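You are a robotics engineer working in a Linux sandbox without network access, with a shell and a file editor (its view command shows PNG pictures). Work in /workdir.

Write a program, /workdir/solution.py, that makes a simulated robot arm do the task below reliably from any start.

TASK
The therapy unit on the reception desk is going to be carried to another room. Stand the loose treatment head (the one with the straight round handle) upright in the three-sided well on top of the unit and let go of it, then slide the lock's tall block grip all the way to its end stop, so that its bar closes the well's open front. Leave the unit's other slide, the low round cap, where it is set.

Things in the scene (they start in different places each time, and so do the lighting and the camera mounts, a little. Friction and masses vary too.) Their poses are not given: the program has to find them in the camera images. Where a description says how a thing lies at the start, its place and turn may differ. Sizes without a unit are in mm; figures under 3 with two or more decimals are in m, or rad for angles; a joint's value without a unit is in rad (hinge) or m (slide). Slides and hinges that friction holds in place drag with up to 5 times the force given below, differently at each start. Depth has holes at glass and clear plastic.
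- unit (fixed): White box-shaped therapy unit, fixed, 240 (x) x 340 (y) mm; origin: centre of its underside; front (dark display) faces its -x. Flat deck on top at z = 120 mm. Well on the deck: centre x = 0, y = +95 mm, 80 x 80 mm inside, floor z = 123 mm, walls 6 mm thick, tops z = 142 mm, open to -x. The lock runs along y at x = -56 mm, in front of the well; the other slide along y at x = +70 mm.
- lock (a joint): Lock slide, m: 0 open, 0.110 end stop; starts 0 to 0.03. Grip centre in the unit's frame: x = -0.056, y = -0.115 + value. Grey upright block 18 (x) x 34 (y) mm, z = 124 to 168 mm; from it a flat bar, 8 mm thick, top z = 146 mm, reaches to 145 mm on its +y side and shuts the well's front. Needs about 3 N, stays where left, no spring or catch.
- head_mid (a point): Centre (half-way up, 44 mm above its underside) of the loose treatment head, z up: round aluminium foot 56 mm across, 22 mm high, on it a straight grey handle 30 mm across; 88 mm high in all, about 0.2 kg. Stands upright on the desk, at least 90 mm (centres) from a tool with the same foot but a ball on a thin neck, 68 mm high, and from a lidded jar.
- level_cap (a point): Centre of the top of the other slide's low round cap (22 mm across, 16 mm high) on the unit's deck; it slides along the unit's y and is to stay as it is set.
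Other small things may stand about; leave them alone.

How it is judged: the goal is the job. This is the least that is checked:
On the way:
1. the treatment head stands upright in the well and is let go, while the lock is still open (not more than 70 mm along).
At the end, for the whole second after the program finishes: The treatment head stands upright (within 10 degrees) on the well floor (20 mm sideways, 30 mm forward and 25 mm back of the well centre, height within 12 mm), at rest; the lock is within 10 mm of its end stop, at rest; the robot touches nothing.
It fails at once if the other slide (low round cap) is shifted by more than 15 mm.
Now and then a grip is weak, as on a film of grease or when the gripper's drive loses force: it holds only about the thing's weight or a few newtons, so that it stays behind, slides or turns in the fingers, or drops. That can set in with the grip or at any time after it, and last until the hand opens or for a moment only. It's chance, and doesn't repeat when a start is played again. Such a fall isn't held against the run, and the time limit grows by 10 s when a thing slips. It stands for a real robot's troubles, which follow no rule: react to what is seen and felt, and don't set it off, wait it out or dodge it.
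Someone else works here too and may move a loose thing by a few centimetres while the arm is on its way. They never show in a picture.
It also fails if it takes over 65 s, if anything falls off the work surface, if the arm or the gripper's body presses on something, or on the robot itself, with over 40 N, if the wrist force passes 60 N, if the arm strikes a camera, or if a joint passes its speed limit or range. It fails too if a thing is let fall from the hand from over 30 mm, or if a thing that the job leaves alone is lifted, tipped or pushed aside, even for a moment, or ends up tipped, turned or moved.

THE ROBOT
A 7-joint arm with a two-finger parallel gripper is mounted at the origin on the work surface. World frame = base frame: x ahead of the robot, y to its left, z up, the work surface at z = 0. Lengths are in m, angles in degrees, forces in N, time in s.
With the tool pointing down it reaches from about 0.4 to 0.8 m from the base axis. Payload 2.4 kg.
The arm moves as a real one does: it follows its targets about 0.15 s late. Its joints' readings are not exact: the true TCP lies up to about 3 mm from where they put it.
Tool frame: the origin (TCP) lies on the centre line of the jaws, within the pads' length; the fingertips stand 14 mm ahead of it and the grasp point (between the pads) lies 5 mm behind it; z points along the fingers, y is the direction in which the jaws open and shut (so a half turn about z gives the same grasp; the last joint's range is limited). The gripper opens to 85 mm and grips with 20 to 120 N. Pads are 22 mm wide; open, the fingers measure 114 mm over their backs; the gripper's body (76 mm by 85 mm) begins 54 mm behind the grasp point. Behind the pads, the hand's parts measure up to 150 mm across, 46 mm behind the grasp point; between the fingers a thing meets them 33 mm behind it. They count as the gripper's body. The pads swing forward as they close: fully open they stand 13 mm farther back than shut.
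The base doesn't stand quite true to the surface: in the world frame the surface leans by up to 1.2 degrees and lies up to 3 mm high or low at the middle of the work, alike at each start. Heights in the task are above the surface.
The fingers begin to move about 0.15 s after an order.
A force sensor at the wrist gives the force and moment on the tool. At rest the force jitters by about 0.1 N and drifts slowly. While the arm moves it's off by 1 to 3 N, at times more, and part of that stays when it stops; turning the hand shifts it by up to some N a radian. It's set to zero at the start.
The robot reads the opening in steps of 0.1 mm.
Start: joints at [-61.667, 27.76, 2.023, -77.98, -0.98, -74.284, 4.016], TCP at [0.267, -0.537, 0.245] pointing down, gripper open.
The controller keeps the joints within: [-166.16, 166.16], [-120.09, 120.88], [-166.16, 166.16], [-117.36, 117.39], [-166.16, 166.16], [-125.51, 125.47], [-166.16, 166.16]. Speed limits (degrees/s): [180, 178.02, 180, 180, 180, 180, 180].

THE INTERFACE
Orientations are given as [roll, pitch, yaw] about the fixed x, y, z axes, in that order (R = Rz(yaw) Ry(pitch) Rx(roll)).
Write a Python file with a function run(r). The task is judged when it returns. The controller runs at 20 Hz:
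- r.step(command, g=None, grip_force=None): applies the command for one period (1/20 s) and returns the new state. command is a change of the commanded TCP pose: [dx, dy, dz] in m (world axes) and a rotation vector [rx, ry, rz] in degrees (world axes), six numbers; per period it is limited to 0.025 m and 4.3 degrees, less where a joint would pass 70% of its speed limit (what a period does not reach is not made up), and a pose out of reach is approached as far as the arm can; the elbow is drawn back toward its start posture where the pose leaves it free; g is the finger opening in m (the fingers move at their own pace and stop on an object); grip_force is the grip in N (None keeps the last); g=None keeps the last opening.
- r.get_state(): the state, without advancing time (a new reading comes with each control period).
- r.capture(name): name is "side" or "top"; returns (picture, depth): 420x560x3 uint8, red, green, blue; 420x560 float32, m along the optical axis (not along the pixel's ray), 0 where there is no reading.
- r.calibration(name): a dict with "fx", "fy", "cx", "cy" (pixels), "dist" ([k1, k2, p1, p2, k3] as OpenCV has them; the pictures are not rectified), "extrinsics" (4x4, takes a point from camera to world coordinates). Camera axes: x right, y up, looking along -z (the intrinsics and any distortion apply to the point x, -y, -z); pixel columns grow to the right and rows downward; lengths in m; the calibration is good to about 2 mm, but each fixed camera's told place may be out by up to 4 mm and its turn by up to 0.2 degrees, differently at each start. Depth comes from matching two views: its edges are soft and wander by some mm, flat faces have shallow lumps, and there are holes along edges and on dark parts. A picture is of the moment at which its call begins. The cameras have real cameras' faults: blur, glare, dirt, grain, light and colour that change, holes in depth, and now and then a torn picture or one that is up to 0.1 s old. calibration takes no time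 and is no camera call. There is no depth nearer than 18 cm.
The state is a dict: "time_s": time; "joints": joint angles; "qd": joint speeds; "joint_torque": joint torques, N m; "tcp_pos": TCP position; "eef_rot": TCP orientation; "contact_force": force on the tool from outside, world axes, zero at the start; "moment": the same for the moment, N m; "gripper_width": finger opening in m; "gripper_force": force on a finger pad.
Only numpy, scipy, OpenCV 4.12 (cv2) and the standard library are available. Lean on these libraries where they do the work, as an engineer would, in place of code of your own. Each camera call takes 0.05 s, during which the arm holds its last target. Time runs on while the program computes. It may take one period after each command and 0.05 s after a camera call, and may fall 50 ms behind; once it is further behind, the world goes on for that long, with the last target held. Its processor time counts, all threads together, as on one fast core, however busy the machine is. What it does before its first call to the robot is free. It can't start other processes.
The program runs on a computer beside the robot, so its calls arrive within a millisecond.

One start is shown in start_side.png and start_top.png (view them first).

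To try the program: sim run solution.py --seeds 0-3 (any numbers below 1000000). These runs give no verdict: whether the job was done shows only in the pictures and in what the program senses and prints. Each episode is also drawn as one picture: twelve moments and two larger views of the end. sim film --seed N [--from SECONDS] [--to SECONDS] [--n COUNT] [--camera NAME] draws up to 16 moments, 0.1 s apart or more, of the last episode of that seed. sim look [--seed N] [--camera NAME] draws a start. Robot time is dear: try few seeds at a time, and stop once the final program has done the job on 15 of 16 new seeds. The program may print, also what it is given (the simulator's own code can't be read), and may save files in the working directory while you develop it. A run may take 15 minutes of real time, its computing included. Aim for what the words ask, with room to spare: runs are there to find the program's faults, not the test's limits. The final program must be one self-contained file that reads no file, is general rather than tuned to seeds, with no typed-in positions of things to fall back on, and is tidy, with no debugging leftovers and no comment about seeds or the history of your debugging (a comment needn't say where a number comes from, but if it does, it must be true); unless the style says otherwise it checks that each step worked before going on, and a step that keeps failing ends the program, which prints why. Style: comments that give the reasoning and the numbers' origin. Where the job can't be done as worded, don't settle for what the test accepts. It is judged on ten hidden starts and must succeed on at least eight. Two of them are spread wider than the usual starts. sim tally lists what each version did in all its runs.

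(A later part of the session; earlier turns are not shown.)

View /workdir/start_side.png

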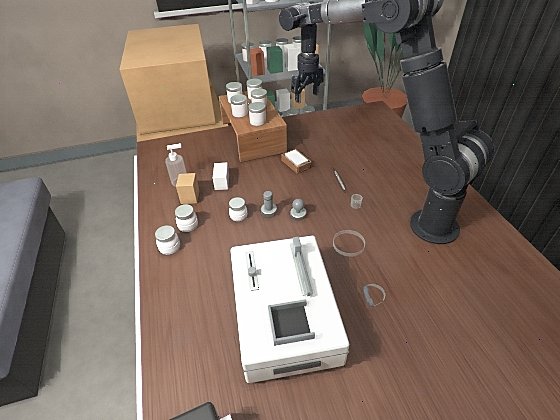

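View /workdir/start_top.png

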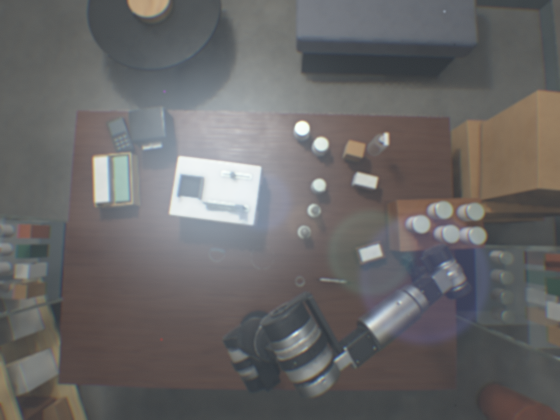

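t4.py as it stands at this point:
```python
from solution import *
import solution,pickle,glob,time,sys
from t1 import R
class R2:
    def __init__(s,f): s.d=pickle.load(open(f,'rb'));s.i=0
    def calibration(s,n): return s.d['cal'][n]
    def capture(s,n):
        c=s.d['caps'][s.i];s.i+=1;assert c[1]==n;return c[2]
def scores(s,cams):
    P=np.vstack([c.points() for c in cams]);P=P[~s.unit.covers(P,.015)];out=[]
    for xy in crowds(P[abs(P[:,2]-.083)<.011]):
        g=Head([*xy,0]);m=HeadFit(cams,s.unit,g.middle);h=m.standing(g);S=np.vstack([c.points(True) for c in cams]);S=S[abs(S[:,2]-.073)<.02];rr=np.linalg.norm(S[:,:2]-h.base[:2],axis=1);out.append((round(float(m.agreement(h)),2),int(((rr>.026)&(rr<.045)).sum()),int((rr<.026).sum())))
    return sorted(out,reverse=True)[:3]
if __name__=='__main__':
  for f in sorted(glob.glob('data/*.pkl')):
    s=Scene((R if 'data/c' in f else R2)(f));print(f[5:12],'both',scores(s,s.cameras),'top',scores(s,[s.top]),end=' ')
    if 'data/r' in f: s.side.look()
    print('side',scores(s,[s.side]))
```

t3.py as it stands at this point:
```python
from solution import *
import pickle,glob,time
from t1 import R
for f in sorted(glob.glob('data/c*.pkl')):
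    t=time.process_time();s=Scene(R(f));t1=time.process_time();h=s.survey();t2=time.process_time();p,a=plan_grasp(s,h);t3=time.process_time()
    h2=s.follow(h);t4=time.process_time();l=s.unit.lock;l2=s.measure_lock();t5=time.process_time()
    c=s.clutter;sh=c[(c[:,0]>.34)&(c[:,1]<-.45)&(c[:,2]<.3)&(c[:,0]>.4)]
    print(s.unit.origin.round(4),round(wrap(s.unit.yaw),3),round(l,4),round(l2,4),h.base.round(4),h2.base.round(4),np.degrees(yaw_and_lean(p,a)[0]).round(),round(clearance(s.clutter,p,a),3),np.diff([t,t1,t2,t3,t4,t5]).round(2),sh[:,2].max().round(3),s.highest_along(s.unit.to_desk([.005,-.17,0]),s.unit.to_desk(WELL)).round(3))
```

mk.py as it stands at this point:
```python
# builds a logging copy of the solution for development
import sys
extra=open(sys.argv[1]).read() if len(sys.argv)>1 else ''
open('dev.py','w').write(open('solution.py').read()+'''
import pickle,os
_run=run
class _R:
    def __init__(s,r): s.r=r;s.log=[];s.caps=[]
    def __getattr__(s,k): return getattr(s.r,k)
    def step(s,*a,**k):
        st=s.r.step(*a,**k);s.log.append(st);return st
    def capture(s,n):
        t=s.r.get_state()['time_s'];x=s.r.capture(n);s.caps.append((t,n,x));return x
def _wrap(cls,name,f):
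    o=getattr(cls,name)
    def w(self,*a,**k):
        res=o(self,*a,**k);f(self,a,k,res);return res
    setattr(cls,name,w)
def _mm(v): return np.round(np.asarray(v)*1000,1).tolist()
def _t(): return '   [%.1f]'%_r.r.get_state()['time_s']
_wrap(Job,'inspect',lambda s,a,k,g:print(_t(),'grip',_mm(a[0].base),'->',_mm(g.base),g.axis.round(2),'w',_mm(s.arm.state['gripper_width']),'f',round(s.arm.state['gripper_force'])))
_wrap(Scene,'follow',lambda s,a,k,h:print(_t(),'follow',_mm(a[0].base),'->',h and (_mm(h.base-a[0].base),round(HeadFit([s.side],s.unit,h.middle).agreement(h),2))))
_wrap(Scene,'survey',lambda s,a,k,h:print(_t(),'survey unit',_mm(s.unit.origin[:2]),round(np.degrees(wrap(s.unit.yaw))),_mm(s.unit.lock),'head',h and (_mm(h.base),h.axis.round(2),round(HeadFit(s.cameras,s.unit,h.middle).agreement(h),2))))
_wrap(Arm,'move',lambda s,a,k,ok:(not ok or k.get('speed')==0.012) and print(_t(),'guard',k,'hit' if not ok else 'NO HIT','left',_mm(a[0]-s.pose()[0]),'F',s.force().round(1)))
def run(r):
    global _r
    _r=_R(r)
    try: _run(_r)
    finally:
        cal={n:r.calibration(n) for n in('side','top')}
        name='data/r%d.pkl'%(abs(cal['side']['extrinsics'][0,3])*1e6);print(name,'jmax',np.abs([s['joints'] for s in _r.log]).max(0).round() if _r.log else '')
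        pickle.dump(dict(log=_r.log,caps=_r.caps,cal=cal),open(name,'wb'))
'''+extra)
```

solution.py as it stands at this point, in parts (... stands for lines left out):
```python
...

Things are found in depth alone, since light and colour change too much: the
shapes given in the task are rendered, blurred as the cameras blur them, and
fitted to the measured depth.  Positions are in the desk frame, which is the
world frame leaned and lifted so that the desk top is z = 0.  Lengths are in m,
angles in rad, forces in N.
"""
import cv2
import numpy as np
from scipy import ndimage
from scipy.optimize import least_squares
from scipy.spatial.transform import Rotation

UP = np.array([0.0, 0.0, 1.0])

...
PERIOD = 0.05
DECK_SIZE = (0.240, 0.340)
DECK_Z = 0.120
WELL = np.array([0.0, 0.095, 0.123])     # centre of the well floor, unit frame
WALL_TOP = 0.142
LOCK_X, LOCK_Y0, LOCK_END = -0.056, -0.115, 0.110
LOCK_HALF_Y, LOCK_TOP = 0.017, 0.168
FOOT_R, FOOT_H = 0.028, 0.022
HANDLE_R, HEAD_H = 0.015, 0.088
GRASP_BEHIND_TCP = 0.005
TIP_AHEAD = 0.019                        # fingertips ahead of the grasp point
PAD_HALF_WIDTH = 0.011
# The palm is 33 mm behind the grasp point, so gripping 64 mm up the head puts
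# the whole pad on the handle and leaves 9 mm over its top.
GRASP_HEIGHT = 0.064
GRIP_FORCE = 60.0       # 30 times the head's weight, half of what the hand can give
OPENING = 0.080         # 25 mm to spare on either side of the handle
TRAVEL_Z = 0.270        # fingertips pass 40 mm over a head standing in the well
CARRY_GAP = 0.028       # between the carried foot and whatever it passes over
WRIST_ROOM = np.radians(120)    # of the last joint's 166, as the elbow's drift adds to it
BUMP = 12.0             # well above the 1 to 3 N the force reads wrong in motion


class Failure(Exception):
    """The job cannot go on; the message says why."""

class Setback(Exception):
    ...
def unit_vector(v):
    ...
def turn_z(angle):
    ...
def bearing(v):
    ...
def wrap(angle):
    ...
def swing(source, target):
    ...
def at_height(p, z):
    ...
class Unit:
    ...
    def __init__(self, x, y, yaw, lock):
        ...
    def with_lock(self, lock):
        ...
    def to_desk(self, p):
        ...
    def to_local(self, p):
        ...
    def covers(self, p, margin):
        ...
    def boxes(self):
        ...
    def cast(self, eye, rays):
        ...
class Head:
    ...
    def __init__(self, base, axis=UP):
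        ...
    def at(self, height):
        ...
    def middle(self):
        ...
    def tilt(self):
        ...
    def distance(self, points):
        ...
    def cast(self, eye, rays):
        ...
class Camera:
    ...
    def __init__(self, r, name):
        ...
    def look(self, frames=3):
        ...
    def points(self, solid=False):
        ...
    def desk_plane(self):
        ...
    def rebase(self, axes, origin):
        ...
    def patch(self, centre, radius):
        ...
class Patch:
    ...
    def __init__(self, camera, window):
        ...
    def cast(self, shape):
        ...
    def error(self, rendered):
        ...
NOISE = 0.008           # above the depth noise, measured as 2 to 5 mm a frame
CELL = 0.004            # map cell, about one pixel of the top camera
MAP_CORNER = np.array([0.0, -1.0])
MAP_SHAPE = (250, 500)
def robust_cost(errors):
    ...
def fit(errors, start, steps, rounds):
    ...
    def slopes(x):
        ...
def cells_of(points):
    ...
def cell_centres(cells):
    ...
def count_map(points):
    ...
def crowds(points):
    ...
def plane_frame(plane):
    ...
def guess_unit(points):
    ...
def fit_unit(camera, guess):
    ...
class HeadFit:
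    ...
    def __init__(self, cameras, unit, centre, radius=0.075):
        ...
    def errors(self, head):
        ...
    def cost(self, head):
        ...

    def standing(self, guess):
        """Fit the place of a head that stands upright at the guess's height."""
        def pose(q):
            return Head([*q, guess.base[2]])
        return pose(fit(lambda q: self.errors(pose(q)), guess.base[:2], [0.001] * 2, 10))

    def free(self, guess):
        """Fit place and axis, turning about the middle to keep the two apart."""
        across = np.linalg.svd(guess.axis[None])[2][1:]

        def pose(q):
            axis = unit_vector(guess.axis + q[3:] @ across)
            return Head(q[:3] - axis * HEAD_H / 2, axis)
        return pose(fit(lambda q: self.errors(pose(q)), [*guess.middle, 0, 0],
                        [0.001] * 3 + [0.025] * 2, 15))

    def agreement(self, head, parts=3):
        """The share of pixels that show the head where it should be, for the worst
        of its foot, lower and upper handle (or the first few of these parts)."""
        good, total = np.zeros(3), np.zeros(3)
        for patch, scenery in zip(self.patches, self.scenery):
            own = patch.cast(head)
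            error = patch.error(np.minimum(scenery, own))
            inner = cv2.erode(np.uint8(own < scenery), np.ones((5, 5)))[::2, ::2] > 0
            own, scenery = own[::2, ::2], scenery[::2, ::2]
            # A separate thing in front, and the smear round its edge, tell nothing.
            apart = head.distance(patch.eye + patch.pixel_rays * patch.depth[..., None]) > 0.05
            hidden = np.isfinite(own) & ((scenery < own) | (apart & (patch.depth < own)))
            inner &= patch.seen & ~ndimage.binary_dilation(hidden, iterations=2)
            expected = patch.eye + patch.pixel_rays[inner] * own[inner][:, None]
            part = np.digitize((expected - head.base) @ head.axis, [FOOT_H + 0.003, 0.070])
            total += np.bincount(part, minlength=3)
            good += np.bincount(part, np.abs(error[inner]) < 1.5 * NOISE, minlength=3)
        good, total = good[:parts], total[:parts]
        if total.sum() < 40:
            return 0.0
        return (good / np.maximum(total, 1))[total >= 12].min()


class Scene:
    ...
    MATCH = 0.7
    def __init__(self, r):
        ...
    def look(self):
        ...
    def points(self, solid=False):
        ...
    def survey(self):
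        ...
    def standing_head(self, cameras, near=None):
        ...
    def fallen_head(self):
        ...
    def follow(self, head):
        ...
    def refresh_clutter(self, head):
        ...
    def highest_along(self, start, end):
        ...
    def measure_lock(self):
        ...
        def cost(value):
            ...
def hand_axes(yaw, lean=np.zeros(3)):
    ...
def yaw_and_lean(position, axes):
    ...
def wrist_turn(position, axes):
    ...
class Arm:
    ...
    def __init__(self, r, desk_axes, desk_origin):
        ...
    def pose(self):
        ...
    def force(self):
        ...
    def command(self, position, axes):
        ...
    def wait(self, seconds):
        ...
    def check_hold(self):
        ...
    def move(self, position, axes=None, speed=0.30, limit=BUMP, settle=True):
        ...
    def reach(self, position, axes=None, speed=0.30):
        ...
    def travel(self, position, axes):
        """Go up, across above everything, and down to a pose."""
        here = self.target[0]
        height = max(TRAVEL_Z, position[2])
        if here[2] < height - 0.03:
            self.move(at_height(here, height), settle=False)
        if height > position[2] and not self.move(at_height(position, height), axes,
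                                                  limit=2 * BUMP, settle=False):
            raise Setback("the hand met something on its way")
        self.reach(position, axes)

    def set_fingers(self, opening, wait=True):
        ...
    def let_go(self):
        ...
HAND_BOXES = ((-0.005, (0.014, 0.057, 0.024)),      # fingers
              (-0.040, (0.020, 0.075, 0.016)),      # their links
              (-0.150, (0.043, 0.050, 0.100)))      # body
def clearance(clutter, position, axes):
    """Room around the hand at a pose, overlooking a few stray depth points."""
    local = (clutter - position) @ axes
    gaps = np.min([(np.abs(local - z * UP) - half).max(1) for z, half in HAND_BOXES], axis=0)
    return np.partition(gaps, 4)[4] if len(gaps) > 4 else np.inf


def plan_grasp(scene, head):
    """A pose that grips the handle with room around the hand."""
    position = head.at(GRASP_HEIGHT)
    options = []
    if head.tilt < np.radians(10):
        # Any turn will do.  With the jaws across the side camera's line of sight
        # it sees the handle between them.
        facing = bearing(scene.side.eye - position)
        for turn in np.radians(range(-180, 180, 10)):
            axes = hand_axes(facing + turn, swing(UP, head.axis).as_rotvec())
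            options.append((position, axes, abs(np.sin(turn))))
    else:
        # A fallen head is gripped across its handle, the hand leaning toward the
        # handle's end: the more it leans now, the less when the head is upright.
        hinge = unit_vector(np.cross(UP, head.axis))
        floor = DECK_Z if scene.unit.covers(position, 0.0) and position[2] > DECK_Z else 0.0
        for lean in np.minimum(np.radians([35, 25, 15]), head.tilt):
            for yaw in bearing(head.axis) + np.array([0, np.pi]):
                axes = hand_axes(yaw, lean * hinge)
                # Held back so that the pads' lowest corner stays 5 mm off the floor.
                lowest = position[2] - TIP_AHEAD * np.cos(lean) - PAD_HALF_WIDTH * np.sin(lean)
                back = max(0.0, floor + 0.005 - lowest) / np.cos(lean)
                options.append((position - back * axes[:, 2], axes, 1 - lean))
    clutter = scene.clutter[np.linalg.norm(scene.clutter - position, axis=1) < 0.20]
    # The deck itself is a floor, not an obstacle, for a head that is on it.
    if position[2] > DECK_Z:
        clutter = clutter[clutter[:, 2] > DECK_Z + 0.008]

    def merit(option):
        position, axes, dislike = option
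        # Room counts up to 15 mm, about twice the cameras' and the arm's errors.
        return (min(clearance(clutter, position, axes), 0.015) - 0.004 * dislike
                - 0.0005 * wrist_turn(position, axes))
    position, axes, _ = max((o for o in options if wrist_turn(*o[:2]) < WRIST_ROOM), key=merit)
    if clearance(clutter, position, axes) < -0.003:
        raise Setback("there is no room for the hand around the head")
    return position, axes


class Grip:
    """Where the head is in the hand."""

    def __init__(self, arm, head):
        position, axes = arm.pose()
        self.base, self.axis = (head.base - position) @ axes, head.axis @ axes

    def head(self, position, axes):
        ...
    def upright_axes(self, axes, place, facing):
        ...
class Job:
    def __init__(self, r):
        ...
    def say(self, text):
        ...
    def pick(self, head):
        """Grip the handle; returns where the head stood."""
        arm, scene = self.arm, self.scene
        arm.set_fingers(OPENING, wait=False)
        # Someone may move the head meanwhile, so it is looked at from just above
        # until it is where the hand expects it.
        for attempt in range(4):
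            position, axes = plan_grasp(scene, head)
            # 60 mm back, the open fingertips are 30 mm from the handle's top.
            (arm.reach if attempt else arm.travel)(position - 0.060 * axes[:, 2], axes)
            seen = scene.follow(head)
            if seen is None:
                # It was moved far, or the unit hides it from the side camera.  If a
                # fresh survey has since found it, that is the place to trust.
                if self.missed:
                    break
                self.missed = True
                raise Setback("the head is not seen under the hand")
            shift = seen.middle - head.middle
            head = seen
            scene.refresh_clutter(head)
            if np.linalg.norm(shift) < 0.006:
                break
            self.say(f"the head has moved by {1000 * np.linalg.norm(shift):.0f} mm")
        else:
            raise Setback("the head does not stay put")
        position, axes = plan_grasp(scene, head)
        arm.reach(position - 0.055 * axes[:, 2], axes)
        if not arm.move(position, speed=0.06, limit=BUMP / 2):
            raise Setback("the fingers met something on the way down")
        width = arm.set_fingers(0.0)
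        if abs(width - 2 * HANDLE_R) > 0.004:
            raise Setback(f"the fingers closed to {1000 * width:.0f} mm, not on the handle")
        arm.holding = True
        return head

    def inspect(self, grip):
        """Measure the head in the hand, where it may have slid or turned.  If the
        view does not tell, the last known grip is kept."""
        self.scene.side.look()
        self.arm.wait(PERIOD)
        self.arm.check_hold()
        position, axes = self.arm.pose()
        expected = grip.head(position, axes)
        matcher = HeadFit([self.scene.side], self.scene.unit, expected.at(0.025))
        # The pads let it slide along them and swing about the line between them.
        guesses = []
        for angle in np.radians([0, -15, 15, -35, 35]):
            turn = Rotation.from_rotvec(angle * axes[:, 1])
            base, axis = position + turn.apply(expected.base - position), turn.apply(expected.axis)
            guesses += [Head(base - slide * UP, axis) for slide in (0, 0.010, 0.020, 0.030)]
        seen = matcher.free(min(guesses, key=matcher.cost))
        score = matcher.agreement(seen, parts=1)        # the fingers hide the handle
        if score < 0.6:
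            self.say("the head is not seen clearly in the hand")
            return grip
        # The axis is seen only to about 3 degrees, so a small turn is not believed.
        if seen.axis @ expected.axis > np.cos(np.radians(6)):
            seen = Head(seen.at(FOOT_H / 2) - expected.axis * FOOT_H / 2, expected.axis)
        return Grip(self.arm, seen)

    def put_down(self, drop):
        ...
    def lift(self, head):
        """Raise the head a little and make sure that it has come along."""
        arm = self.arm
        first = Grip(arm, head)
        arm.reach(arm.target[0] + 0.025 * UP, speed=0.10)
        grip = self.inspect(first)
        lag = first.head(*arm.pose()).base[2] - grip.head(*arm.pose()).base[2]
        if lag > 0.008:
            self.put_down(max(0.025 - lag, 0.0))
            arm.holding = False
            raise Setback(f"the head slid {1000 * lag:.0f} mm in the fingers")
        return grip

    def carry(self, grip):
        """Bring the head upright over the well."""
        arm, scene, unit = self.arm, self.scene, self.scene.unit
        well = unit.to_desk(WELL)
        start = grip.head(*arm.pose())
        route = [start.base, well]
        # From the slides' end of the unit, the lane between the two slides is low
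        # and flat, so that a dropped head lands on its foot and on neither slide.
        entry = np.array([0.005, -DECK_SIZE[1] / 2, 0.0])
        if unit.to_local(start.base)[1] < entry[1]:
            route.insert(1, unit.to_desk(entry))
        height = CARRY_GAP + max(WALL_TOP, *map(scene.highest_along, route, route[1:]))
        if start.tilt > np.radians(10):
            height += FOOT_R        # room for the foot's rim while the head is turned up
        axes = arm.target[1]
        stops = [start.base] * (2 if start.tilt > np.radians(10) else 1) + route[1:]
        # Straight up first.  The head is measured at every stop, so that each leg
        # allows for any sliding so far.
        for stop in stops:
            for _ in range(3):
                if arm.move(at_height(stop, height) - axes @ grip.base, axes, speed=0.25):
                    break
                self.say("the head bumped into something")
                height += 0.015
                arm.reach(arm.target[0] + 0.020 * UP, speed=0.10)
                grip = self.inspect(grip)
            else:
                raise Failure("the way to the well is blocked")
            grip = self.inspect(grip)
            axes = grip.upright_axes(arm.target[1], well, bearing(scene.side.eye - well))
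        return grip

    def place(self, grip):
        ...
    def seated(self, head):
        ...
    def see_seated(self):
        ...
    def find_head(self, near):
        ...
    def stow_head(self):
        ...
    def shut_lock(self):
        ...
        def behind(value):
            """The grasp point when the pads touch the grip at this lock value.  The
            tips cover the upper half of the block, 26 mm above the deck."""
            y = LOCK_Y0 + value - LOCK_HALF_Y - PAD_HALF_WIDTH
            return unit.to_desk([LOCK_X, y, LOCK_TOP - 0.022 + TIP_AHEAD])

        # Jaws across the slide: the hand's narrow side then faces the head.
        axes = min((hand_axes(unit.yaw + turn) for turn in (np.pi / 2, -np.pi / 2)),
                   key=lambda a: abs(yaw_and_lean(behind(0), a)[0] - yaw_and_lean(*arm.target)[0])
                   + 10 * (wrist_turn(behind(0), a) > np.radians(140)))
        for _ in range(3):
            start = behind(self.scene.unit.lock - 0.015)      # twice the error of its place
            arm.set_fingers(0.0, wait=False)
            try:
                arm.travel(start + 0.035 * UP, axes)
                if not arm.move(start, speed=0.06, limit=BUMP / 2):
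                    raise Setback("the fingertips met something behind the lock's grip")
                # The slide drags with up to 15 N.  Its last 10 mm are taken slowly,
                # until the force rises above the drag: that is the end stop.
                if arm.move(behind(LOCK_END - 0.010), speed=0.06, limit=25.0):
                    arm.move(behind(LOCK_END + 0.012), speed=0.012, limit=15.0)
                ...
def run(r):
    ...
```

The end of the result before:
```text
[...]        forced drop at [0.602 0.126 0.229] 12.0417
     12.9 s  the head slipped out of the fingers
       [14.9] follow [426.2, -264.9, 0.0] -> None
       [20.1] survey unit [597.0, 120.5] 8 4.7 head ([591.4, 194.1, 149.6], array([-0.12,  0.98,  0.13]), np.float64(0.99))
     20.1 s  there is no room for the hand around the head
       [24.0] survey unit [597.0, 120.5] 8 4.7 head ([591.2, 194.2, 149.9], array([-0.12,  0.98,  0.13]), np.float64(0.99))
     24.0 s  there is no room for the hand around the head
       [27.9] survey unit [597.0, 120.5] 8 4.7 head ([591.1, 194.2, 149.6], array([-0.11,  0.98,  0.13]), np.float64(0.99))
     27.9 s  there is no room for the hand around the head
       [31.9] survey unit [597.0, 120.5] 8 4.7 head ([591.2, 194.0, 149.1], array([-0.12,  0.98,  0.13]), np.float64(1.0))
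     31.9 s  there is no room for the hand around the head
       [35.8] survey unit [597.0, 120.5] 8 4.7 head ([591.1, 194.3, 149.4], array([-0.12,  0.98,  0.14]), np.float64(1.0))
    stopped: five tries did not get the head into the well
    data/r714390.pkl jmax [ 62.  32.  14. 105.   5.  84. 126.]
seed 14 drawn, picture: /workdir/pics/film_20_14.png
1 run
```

```bash
cd /workdir; sim film --seed 10 --from 20 --to 34 --n 12; python3 - <<'E'
from t4 import *
for f in sorted(glob.glob('data/c*'))[:3]:
    s=Scene(R(f));P=s.points(True);q=P[np.linalg.norm(P[:,:2]-[.267,-.537],axis=1)<.04];print(np.percentile(q[:,2],[50,90,99]))
E
```

View /workdir/pics/film_20_14.png

View /workdir/pics/film_19_10.png

```text
picture: /workdir/pics/part_0_10.png
[0.39942383 0.57234492 0.5754925 ]
[0.39984987 0.57321288 0.57624822]
[0.3980229  0.57110892 0.57463755]
```

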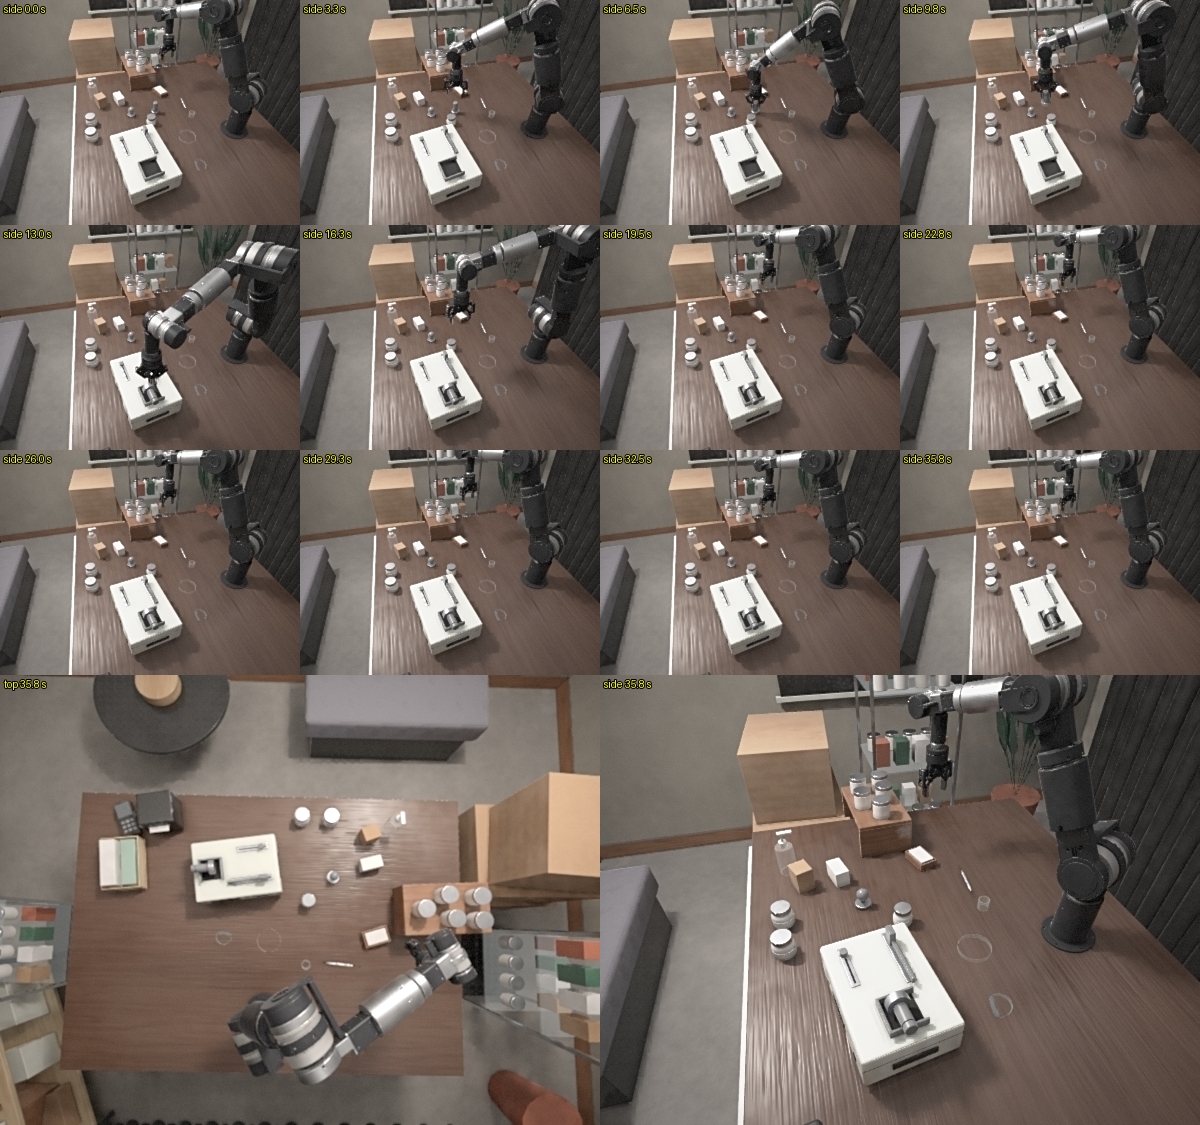

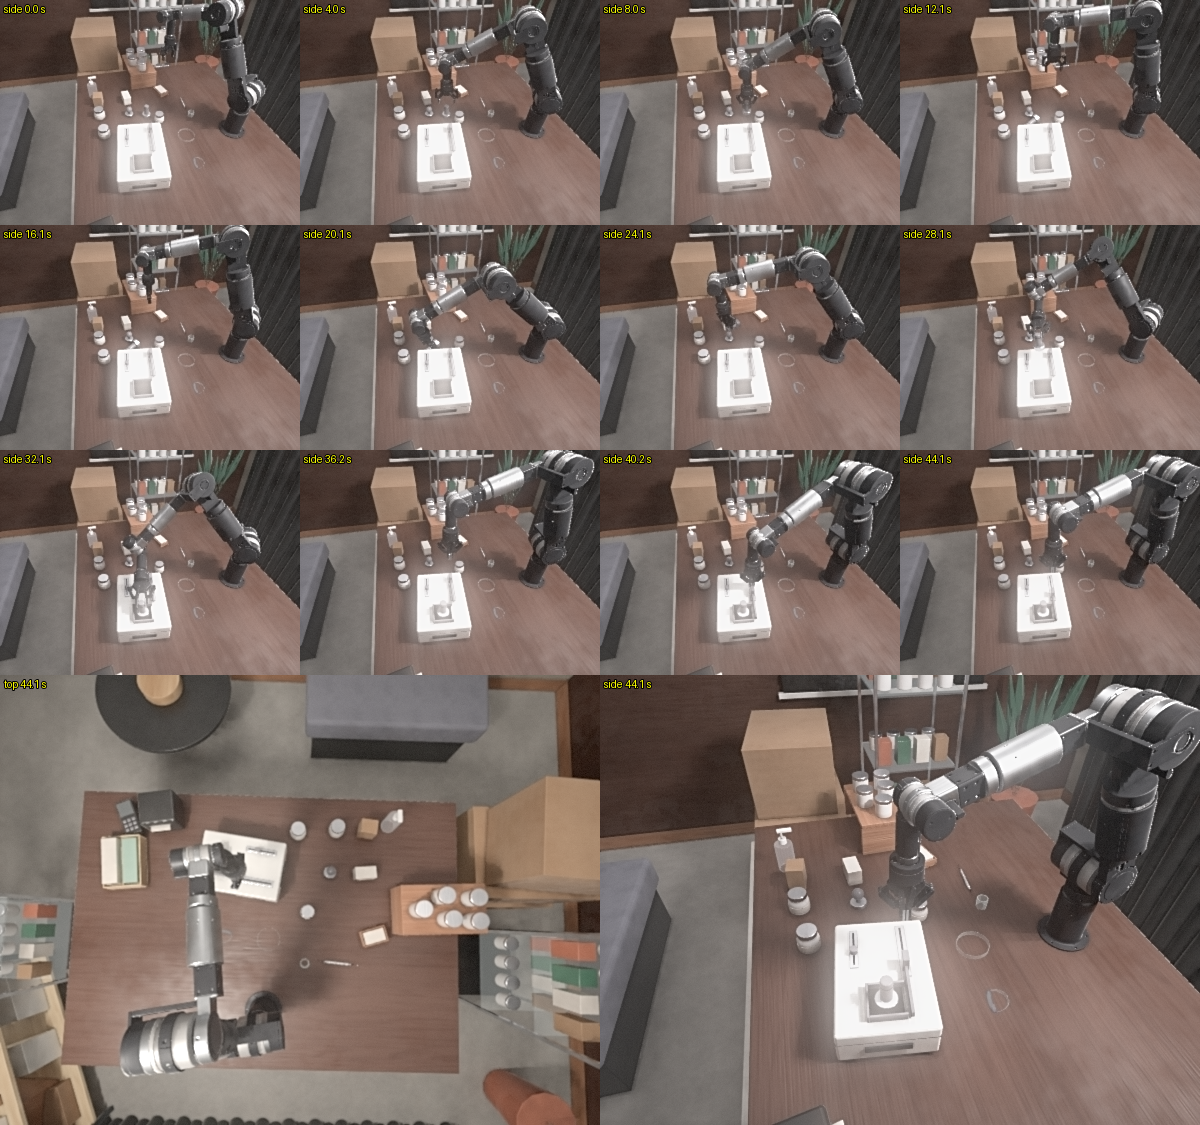

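```bash
cd /workdir; python3 - <<'E'
s=open('solution.py').read()
def rep(a,b):
    global s
    assert s.count(a)==1,a
    s=s.replace(a,b)
def between(a,b,new):
    global s
    i=s.index(a);j=s.index(b,i);s=s[:i]+new+s[j:]
rep('''import cv2
''','''from itertools import product

import cv2
''')
between("    def free(self","    def agreement",'''    def free(self, guess, jaws=None):
        """Fit place and axis, turning about the middle to keep the two apart.
        Between pads that close along jaws, the axis can only swing about that line."""
        tilts = np.linalg.svd(guess.axis[None])[2][1:] if jaws is None else np.cross([jaws], guess.axis)

        def pose(q):
            axis = unit_vector(guess.axis + q[3:] @ tilts)
            return Head(q[:3] - axis * HEAD_H / 2, axis)
        return pose(fit(lambda q: self.errors(pose(q)), np.r_[guess.middle, np.zeros(len(tilts))],
                        [0.001] * 3 + [0.025] * len(tilts), 15))

''')
rep('''(or the first few of these parts)."""''','''(or the first few of these parts).
        It is nan, which passes no comparison, if too little of it can be seen."""''')
rep('''            return 0.0
        return (good''','''            return np.nan
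        return (good''')
rep("patch.depth[..., None]) > 0.05","patch.depth[..., None]) > FOOT_R + 0.010")
rep("matcher.free(min(guesses, key=matcher.cost))","matcher.free(min(guesses, key=matcher.cost), jaws=axes[:, 1])")
rep('''        score = matcher.agreement(seen, parts=1)        # the fingers hide the handle
        if score < 0.6:''','''        if not matcher.agreement(seen, parts=1) > 0.6:      # the fingers hide the handle''')
rep('''        self.base, self.axis = (head.base - position) @ axes, head.axis @ axes
''','''        self.base = (head.base - position) @ axes
        self.axis = unit_vector(head.axis @ axes * [1, 0, 1])       # the pads square it up
''')
between("def plan_grasp","class Grip:",'''def upright_grasps(head, eye):
    """Grasps along the handle, as (position, axes, drawback).  Any turn will do, but
    with the jaws across its line of sight the camera sees the handle between them."""
    position = head.at(GRASP_HEIGHT)
    for turn in np.radians(range(-180, 180, 10)):
        axes = hand_axes(bearing(eye - position) + turn, swing(UP, head.axis).as_rotvec())
        yield position, axes, 0.004 * abs(np.sin(turn))


def fallen_grasps(head, floor):
    """Grasps across the handle of a fallen head, the hand leaning toward the handle's
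    end.  The more it leans now, the less it leans once the head is upright, and then
    it must not point upward.  Gripping farther out, or with the fingertips only, gets
    it past things that the handle rests on."""
    hinge = unit_vector(np.cross(UP, head.axis))
    leans = np.clip(np.radians([35, 25, 15, 5]), head.tilt - np.pi / 2, head.tilt)
    for lean, flip, out, back in product(leans, (0, np.pi), (0, 0.010), (0, 0.004, 0.008, 0.012)):
        axes = hand_axes(bearing(head.axis) + flip, lean * hinge)
        position = head.at(GRASP_HEIGHT + out) - back * axes[:, 2]
        lowest = position[2] - TIP_AHEAD * np.cos(lean) - PAD_HALF_WIDTH * np.sin(lean)
        # The wrist, about 0.29 m behind the grasp point, keeps to the stated reach.
        wrist = np.linalg.norm((position - 0.29 * axes[:, 2])[:2])
        beyond = max(0.40 - wrist, wrist - 0.80, 0.0)
        if lowest > floor + 0.003:
            yield position, axes, 0.4 * back + 0.2 * out - 0.02 * lean + 0.3 * beyond


def plan_grasp(scene, head):
    """The best pose for gripping the handle with room around the hand."""
    floor = DECK_Z if head.middle[2] > DECK_Z else 0.0
    clutter = scene.clutter[(np.linalg.norm(scene.clutter - head.middle, axis=1) < 0.25)
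                            & (scene.clutter[:, 2] > floor + 0.010)]
    grasps = upright_grasps(head, scene.side.eye) if head.tilt < FALLEN else fallen_grasps(head, floor)
    best, best_merit = None, -np.inf
    for position, axes, drawback in grasps:
        room, turn = clearance(clutter, position, axes), wrist_turn(position, axes)
        # Merit is in m of room, which counts up to 15 mm: about twice the errors of
        # camera and arm.  The boxes are generous, so they may just touch.
        merit = min(room, 0.015) - drawback - 0.0005 * turn
        if room > -0.003 and turn < WRIST_ROOM and merit > best_merit:
            best, best_merit = (position, axes), merit
    if best is None:
        raise Setback("there is no room for the hand around the head")
    return best


''')
s=s.replace("start.tilt > np.radians(10)","start.tilt > FALLEN")
rep("WRIST_ROOM = np","FALLEN = np.radians(10)         # a head tilted more than this is not standing\nWRIST_ROOM = np")
rep('''            axes = grip.upright_axes(arm.target[1], well, bearing(scene.side.eye - well))
''','''            # Facing along the lane, a leaning hand lies between the slides.
            axes = grip.upright_axes(arm.target[1], well, bearing(unit.axes[:, 1]))
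''')
rep('''        width = arm.set_fingers(0.0)
''','''        scene.side.look()
        if HeadFit([scene.side], scene.unit, head.middle).agreement(head) < 0.3:
            raise Setback("the handle is not between the fingers")
        width = arm.set_fingers(0.0)
''')
rep('''        if lag > 0.008:
''','''        squeeze = arm.state["gripper_force"]
        # The camera measures the height to about 3 mm; a sound grip reads 50 N or more.
        if lag > 0.008 or squeeze < GRIP_FORCE / 3:
''')
rep('''f"the head slid {1000 * lag:.0f} mm in the fingers"''','''f"the grip is weak: {squeeze:.0f} N, and the head slid {1000 * lag:.0f} mm"''')
rep("limit=25.0","limit=30.0");rep("LOCK_END + 0.012","LOCK_END + 0.016")
between("        if here[2] < height - 0.03:","        self.reach(position, axes)\n\n    def set_f",'''        corners = []
        if here[2] < height - 0.03:
            corners.append((at_height(here, height), None))
        if position[2] < height:
            corners.append((at_height(position, height), axes))
        for corner in corners:
            if not self.move(*corner, limit=2 * BUMP, settle=False):
                raise Setback("the hand met something on its way")
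''')
rep("here = self.target[0]\n        height = max(TRAVEL_Z, position[2])","here = self.target[0]\n        height = max(TRAVEL_Z, position[2])")
open('solution.py','w').write(s)
s=open('mk.py').read()
s=s.replace("s.caps.append((t,n,x))","len(s.caps)<60 and s.caps.append((t,n,(None,x[1])))")
open('mk.py','w').write(s)
E
sed -i 's/^MODES=.*/MODES={714390:lambda p:p[1]>.12, 717882:lambda p:p[1]>-.3, 719281:lambda p:p[1]>.04, 710820:lambda p:p[2]>.20}/' drop.txt
rm data/r738024.pkl data/r729059.pkl data/r706764.pkl data/r714390.pkl
python3 t3.py; python3 mk.py drop.txt; sim run dev.py --seeds 13-15;  sim run dev.py --seeds 17
```

```text
[0.5859 0.1094 0.    ] -0.194 0.0314 0.03 [ 0.4655 -0.2268  0.    ] [ 0.4646 -0.2272  0.    ] -105.0 0.03 [0.91 0.75 0.07 0.2  0.16] 0.213 0.145
[0.563  0.1138 0.    ] -0.161 0.0238 0.024 [ 0.4349 -0.3235  0.    ] [ 0.4363 -0.3189  0.    ] -105.0 0.069 [1.01 0.73 0.1  0.19 0.16] 0.212 0.145
[0.5732 0.1863 0.    ] 0.178 0.0051 0.006 [ 0.5332 -0.3054  0.    ] [ 0.5337 -0.3056  0.    ] -100.0 0.03 [1.01 0.71 0.06 0.19 0.18] 0.212 0.146
[0.5463 0.1049 0.    ] 0.031 0.0238 0.024 [ 0.6288 -0.3058  0.    ] [ 0.6285 -0.3055  0.    ] -94.0 0.041 [0.94 0.71 0.08 0.21 0.17] 0.211 0.144
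[0.6052 0.1358 0.    ] -0.168 0.0302 0.029 [ 0.5519 -0.2016  0.    ] [ 0.5521 -0.2006  0.    ] -102.0 0.031 [0.93 0.69 0.08 0.19 0.17] 0.212 0.147
[0.5965 0.1683 0.    ] -0.085 0.0268 0.026 [ 0.401  -0.2443  0.    ] [ 0.402 -0.241  0.   ] -108.0 0.053 [1.04 0.69 0.06 0.18 0.18] 0.211 0.143
seed 13: ran (47.58 s, 1.18 s of it while the program computed)
  peaks (forces smoothed over 0.04 s; joint_speed as a share of its limit): {'wrist_N': 23.51, 'joint_speed': 0.35}; upsets: ['head was moved 32 mm at 2.4 s']
  printed:
       [1.0] survey unit [603.3, 174.7] -6 29.8 head ([483.2, -227.2, 0.0], array([0., 0., 1.]), np.float64(0.88))
       [4.1] follow [483.2, -227.2, 0.0] -> ([-16.0, -26.6, 0.0], np.float64(0.96))
      4.0 s  the head has moved by 31 mm
       [5.2] follow [467.2, -253.8, 0.0] -> ([0.3, -1.4, 0.0], np.float64(0.94))
       [9.1] grip [-0.6, 0.3, 64.5] -> [-0.0, -2.8, 65.5] [ 0. -0. -1.] w 29.2 f 35
       forced drop at [ 0.469 -0.255  0.202] 9.8
     10.8 s  the head slipped out of the fingers
       [12.8] follow [467.5, -255.2, 0.0] -> None
       [16.2] survey unit [603.3, 174.7] -6 29.8 head ([509.6, -241.8, 31.0], array([ 0.97,  0.18, -0.19]), np.float64(0.99))
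       [19.7] follow [509.6, -241.8, 31.0] -> ([0.0, 0.0, 0.0], np.float64(1.0))
       [23.5] grip [-64.0, -0.5, 12.5] -> [-65.0, -0.9, 13.6] [ 1. -0.  0.] w 27.2 f 59
       [24.9] grip [-65.0, -0.9, 13.6] -> [-65.8, -2.7, 11.5] [ 1. -0.  0.] w 27.2 f 59
       [27.6] grip [-65.8, -2.7, 11.5] -> [-61.1, 4.5, 20.6] [1. 0. 0.] w 27.2 f 59
       [29.4] grip [-61.1, 4.5, 20.6] -> [-60.8, 3.6, 18.8] [ 1. -0.  0.] w 27.2 f 59
       [31.3] grip [-60.8, 3.6, 18.8] -> [-64.6, 2.1, 18.9] [ 1. -0.  0.] w 27.2 f 59
       [34.1] guard {'speed': 0.012, 'limit': 4.0} hit left [-0.4, 0.5, -4.3] F [ 2.5 -2.8  0.2]
       [35.9] follow [612.6, 269.2, 123.0] -> ([1.7, 0.4, 0.0], np.float64(0.94))
     35.7 s  the head stands in the well
       [44.2] guard {'speed': 0.012, 'limit': 15.0} hit left [1.4, 18.4, -0.2] F [ 0.9 -5.8  1.5]
     45.9 s  the lock is seen at 110 of 110 mm
       [46.2] follow [612.6, 269.2, 123.0] -> ([1.2, 1.0, 0.0], np.float64(0.95))
     45.9 s  done
    data/r710820.pkl jmax [ 68.  59.  43. 101.  71. 113. 136.]
seed 14: ran (47.39 s, 1.14 s of it while the program computed)
  peaks (forces smoothed over 0.04 s; joint_speed as a share of its limit): {'wrist_N': 26.35, 'joint_speed': 0.39}
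  printed:
       [1.0] survey unit [597.0, 120.5] 8 4.7 head ([426.7, -265.6, 0.0], array([0., 0., 1.]), np.float64(0.97))
       [3.9] follow [426.7, -265.6, 0.0] -> ([-1.0, 0.0, 0.0], np.float64(0.96))
       [7.7] grip [-0.3, 0.0, 64.3] -> [3.5, 1.3, 62.4] [ 0.  0. -1.] w 28.7 f 59
       [9.1] grip [3.5, 1.3, 62.4] -> [3.5, 1.3, 62.4] [ 0. -0. -1.] w 28.7 f 59
       [11.1] grip [3.5, 1.3, 62.4] -> [1.8, 0.2, 61.4] [ 0. -0. -1.] w 28.7 f 59
       forced drop at [0.6   0.125 0.229] 12.1333
     13.0 s  the head slipped out of the fingers
       [15.0] follow [425.7, -265.5, 0.0] -> None
       [20.0] survey unit [597.0, 120.5] 8 4.7 head ([589.2, 192.5, 149.6], array([-0.11,  0.99,  0.13]), np.float64(0.99))
       [24.6] follow [589.2, 192.5, 149.6] -> ([0.0, 0.0, 0.0], np.float64(1.0))
       [28.4] grip [-53.9, -0.2, 62.2] -> [-52.8, -0.7, 64.0] [ 0.74  0.   -0.68] w 27.7 f 60
       [29.3] grip [-52.8, -0.7, 64.0] -> [-52.9, -0.4, 64.5] [ 0.74 -0.   -0.68] w 27.7 f 60
       [31.4] grip [-52.9, -0.4, 64.5] -> [-53.7, -0.2, 63.7] [ 0.74 -0.   -0.68] w 27.7 f 60
       [32.3] grip [-53.7, -0.2, 63.7] -> [-53.5, -0.1, 64.5] [ 0.74  0.   -0.68] w 27.7 f 60
       [34.9] guard {'speed': 0.012, 'limit': 4.0} hit left [-0.3, 0.5, -6.2] F [ 0.6 -0.   2. ]
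       [36.7] follow [583.0, 214.4, 123.0] -> ([0.6, 1.2, 0.0], np.float64(1.0))
     36.6 s  the head stands in the well
       [44.0] guard {'speed': 0.012, 'limit': 15.0} hit left [-2.5, 18.4, -0.2] F [ 2.4 -1.7 -1.2]
     45.7 s  the lock is seen at 110 of 110 mm
       [46.0] follow [583.0, 214.4, 123.0] -> ([0.5, 1.0, 0.0], np.float64(1.0))
     45.7 s  done
    data/r714390.pkl jmax [ 62.  50.  27. 113.  43. 106. 109.]
seed 15: ran (43.17 s, 1.02 s of it while the program computed)
  peaks (forces smoothed over 0.04 s; joint_speed as a share of its limit): {'wrist_N': 26.95, 'joint_speed': 0.47}
  printed:
       [1.0] survey unit [586.3, 171.9] -10 7.1 head ([402.8, -389.0, 0.0], array([0., 0., 1.]), np.float64(0.9))
       [3.5] follow [402.8, -389.0, 0.0] -> ([-0.2, 0.0, 0.0], np.float64(0.98))
       [7.3] grip [-0.5, 0.5, 64.5] -> [0.1, 3.5, 62.2] [ 0.  0. -1.] w 28.7 f 59
       [8.8] grip [0.1, 3.5, 62.2] -> [2.0, 2.4, 62.1] [ 0. -0. -1.] w 28.7 f 59
       forced drop at [ 0.442 -0.296  0.232] 9.45
     10.3 s  the head slipped out of the fingers
       [12.3] follow [402.6, -388.9, 0.0] -> None
       [15.9] survey unit [586.3, 171.9] -10 7.1 head ([379.9, -409.7, 0.0], array([0., 0., 1.]), np.float64(0.99))
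       [18.5] follow [379.9, -409.7, 0.0] -> ([-1.4, 0.3, 0.0], np.float64(0.92))
       [22.4] grip [-0.3, 0.4, 64.2] -> [0.8, 4.4, 62.5] [ 0.  0. -1.] w 28.7 f 59
       [23.8] grip [0.8, 4.4, 62.5] -> [1.0, 0.6, 62.0] [ 0. -0. -1.] w 28.7 f 59
       [26.5] grip [1.0, 0.6, 62.0] -> [-1.0, 2.3, 62.9] [ 0.  0. -1.] w 28.7 f 59
       [28.4] grip [-1.0, 2.3, 62.9] -> [0.3, 3.9, 62.5] [ 0.  0. -1.] w 28.7 f 59
       [30.7] guard {'speed': 0.012, 'limit': 4.0} hit left [-0.1, 0.3, -6.6] F [0.8 0.6 2.9]
       [32.4] follow [603.5, 265.3, 123.0] -> ([0.7, 1.1, 0.0], np.float64(0.99))
     32.3 s  the head stands in the well
       [39.8] guard {'speed': 0.012, 'limit': 15.0} hit left [3.2, 18.8, 0.2] F [-1.7 -6.1  3.1]
     41.5 s  the lock is seen at 111 of 110 mm
       [41.8] follow [603.5, 265.3, 123.0] -> ([0.4, 0.9, 0.0], np.float64(0.99))
     41.5 s  done
    data/r717882.pkl jmax [ 62.  38.  12.  99.   7.  81. 127.]
seed 13 drawn, picture: /workdir/pics/film_23_13.png
seed 14 drawn, picture: /workdir/pics/film_23_14.png
seed 15 drawn, picture: /workdir/pics/film_23_15.png
3 run
seed 17: ran (43.96 s, 0.81 s of it while the program computed)
  peaks (forces smoothed over 0.04 s; joint_speed as a share of its limit): {'wrist_N': 23.45, 'joint_speed': 0.28}
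  printed:
       [1.0] survey unit [597.5, 99.4] -3 7.8 head ([583.9, -289.5, 0.0], array([0., 0., 1.]), np.float64(0.9))
       [4.2] follow [583.9, -289.5, 0.0] -> ([-1.1, 2.2, 0.0], np.float64(0.93))
       [8.0] grip [-0.5, 0.6, 64.6] -> [2.7, 2.8, 62.6] [ 0. -0. -1.] w 28.7 f 59
       [9.4] grip [2.7, 2.8, 62.6] -> [2.4, 1.7, 62.8] [ 0.  0. -1.] w 28.7 f 59
       [11.1] grip [2.4, 1.7, 62.8] -> [5.0, 1.4, 63.5] [ 0. -0. -1.] w 28.7 f 59
       forced drop at [0.601 0.044 0.232] 11.875
     12.8 s  the head slipped out of the fingers
       [14.7] follow [582.8, -287.2, 0.0] -> None
       [19.4] survey unit [597.5, 99.4] -3 7.8 head ([583.3, 116.2, 120.0], array([0., 0., 1.]), np.float64(0.98))
       [23.2] follow [583.3, 116.2, 120.0] -> ([-1.0, -1.1, 0.0], np.float64(0.95))
       [27.1] grip [-0.2, -2.5, 65.0] -> [-1.6, -3.4, 65.2] [ 0.  0. -1.] w 28.7 f 60
       [28.0] grip [-1.6, -3.4, 65.2] -> [-1.2, -3.1, 64.1] [ 0.  0. -1.] w 28.7 f 60
       [29.1] grip [-1.2, -3.1, 64.1] -> [0.4, -2.8, 63.7] [ 0.  0. -1.] w 28.7 f 60
       [31.5] guard {'speed': 0.012, 'limit': 4.0} hit left [-0.2, 0.4, -6.1] F [ 0.8 -0.7  3.6]
       [33.3] follow [602.4, 194.3, 123.0] -> ([0.5, 0.6, 0.0], np.float64(0.98))
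     33.1 s  the head stands in the well
       [40.5] guard {'speed': 0.012, 'limit': 15.0} hit left [0.7, 19.2, 0.2] F [ 0.7 -5.3 -0.3]
     42.3 s  the lock is seen at 111 of 110 mm
       [42.6] follow [602.4, 194.3, 123.0] -> ([0.4, 0.8, 0.0], np.float64(1.0))
     42.3 s  done
    data/r719281.pkl jmax [ 62.  44.  25. 100.  10.  85. 117.]
seed 17 drawn, picture: /workdir/pics/film_24_17.png
1 run
```

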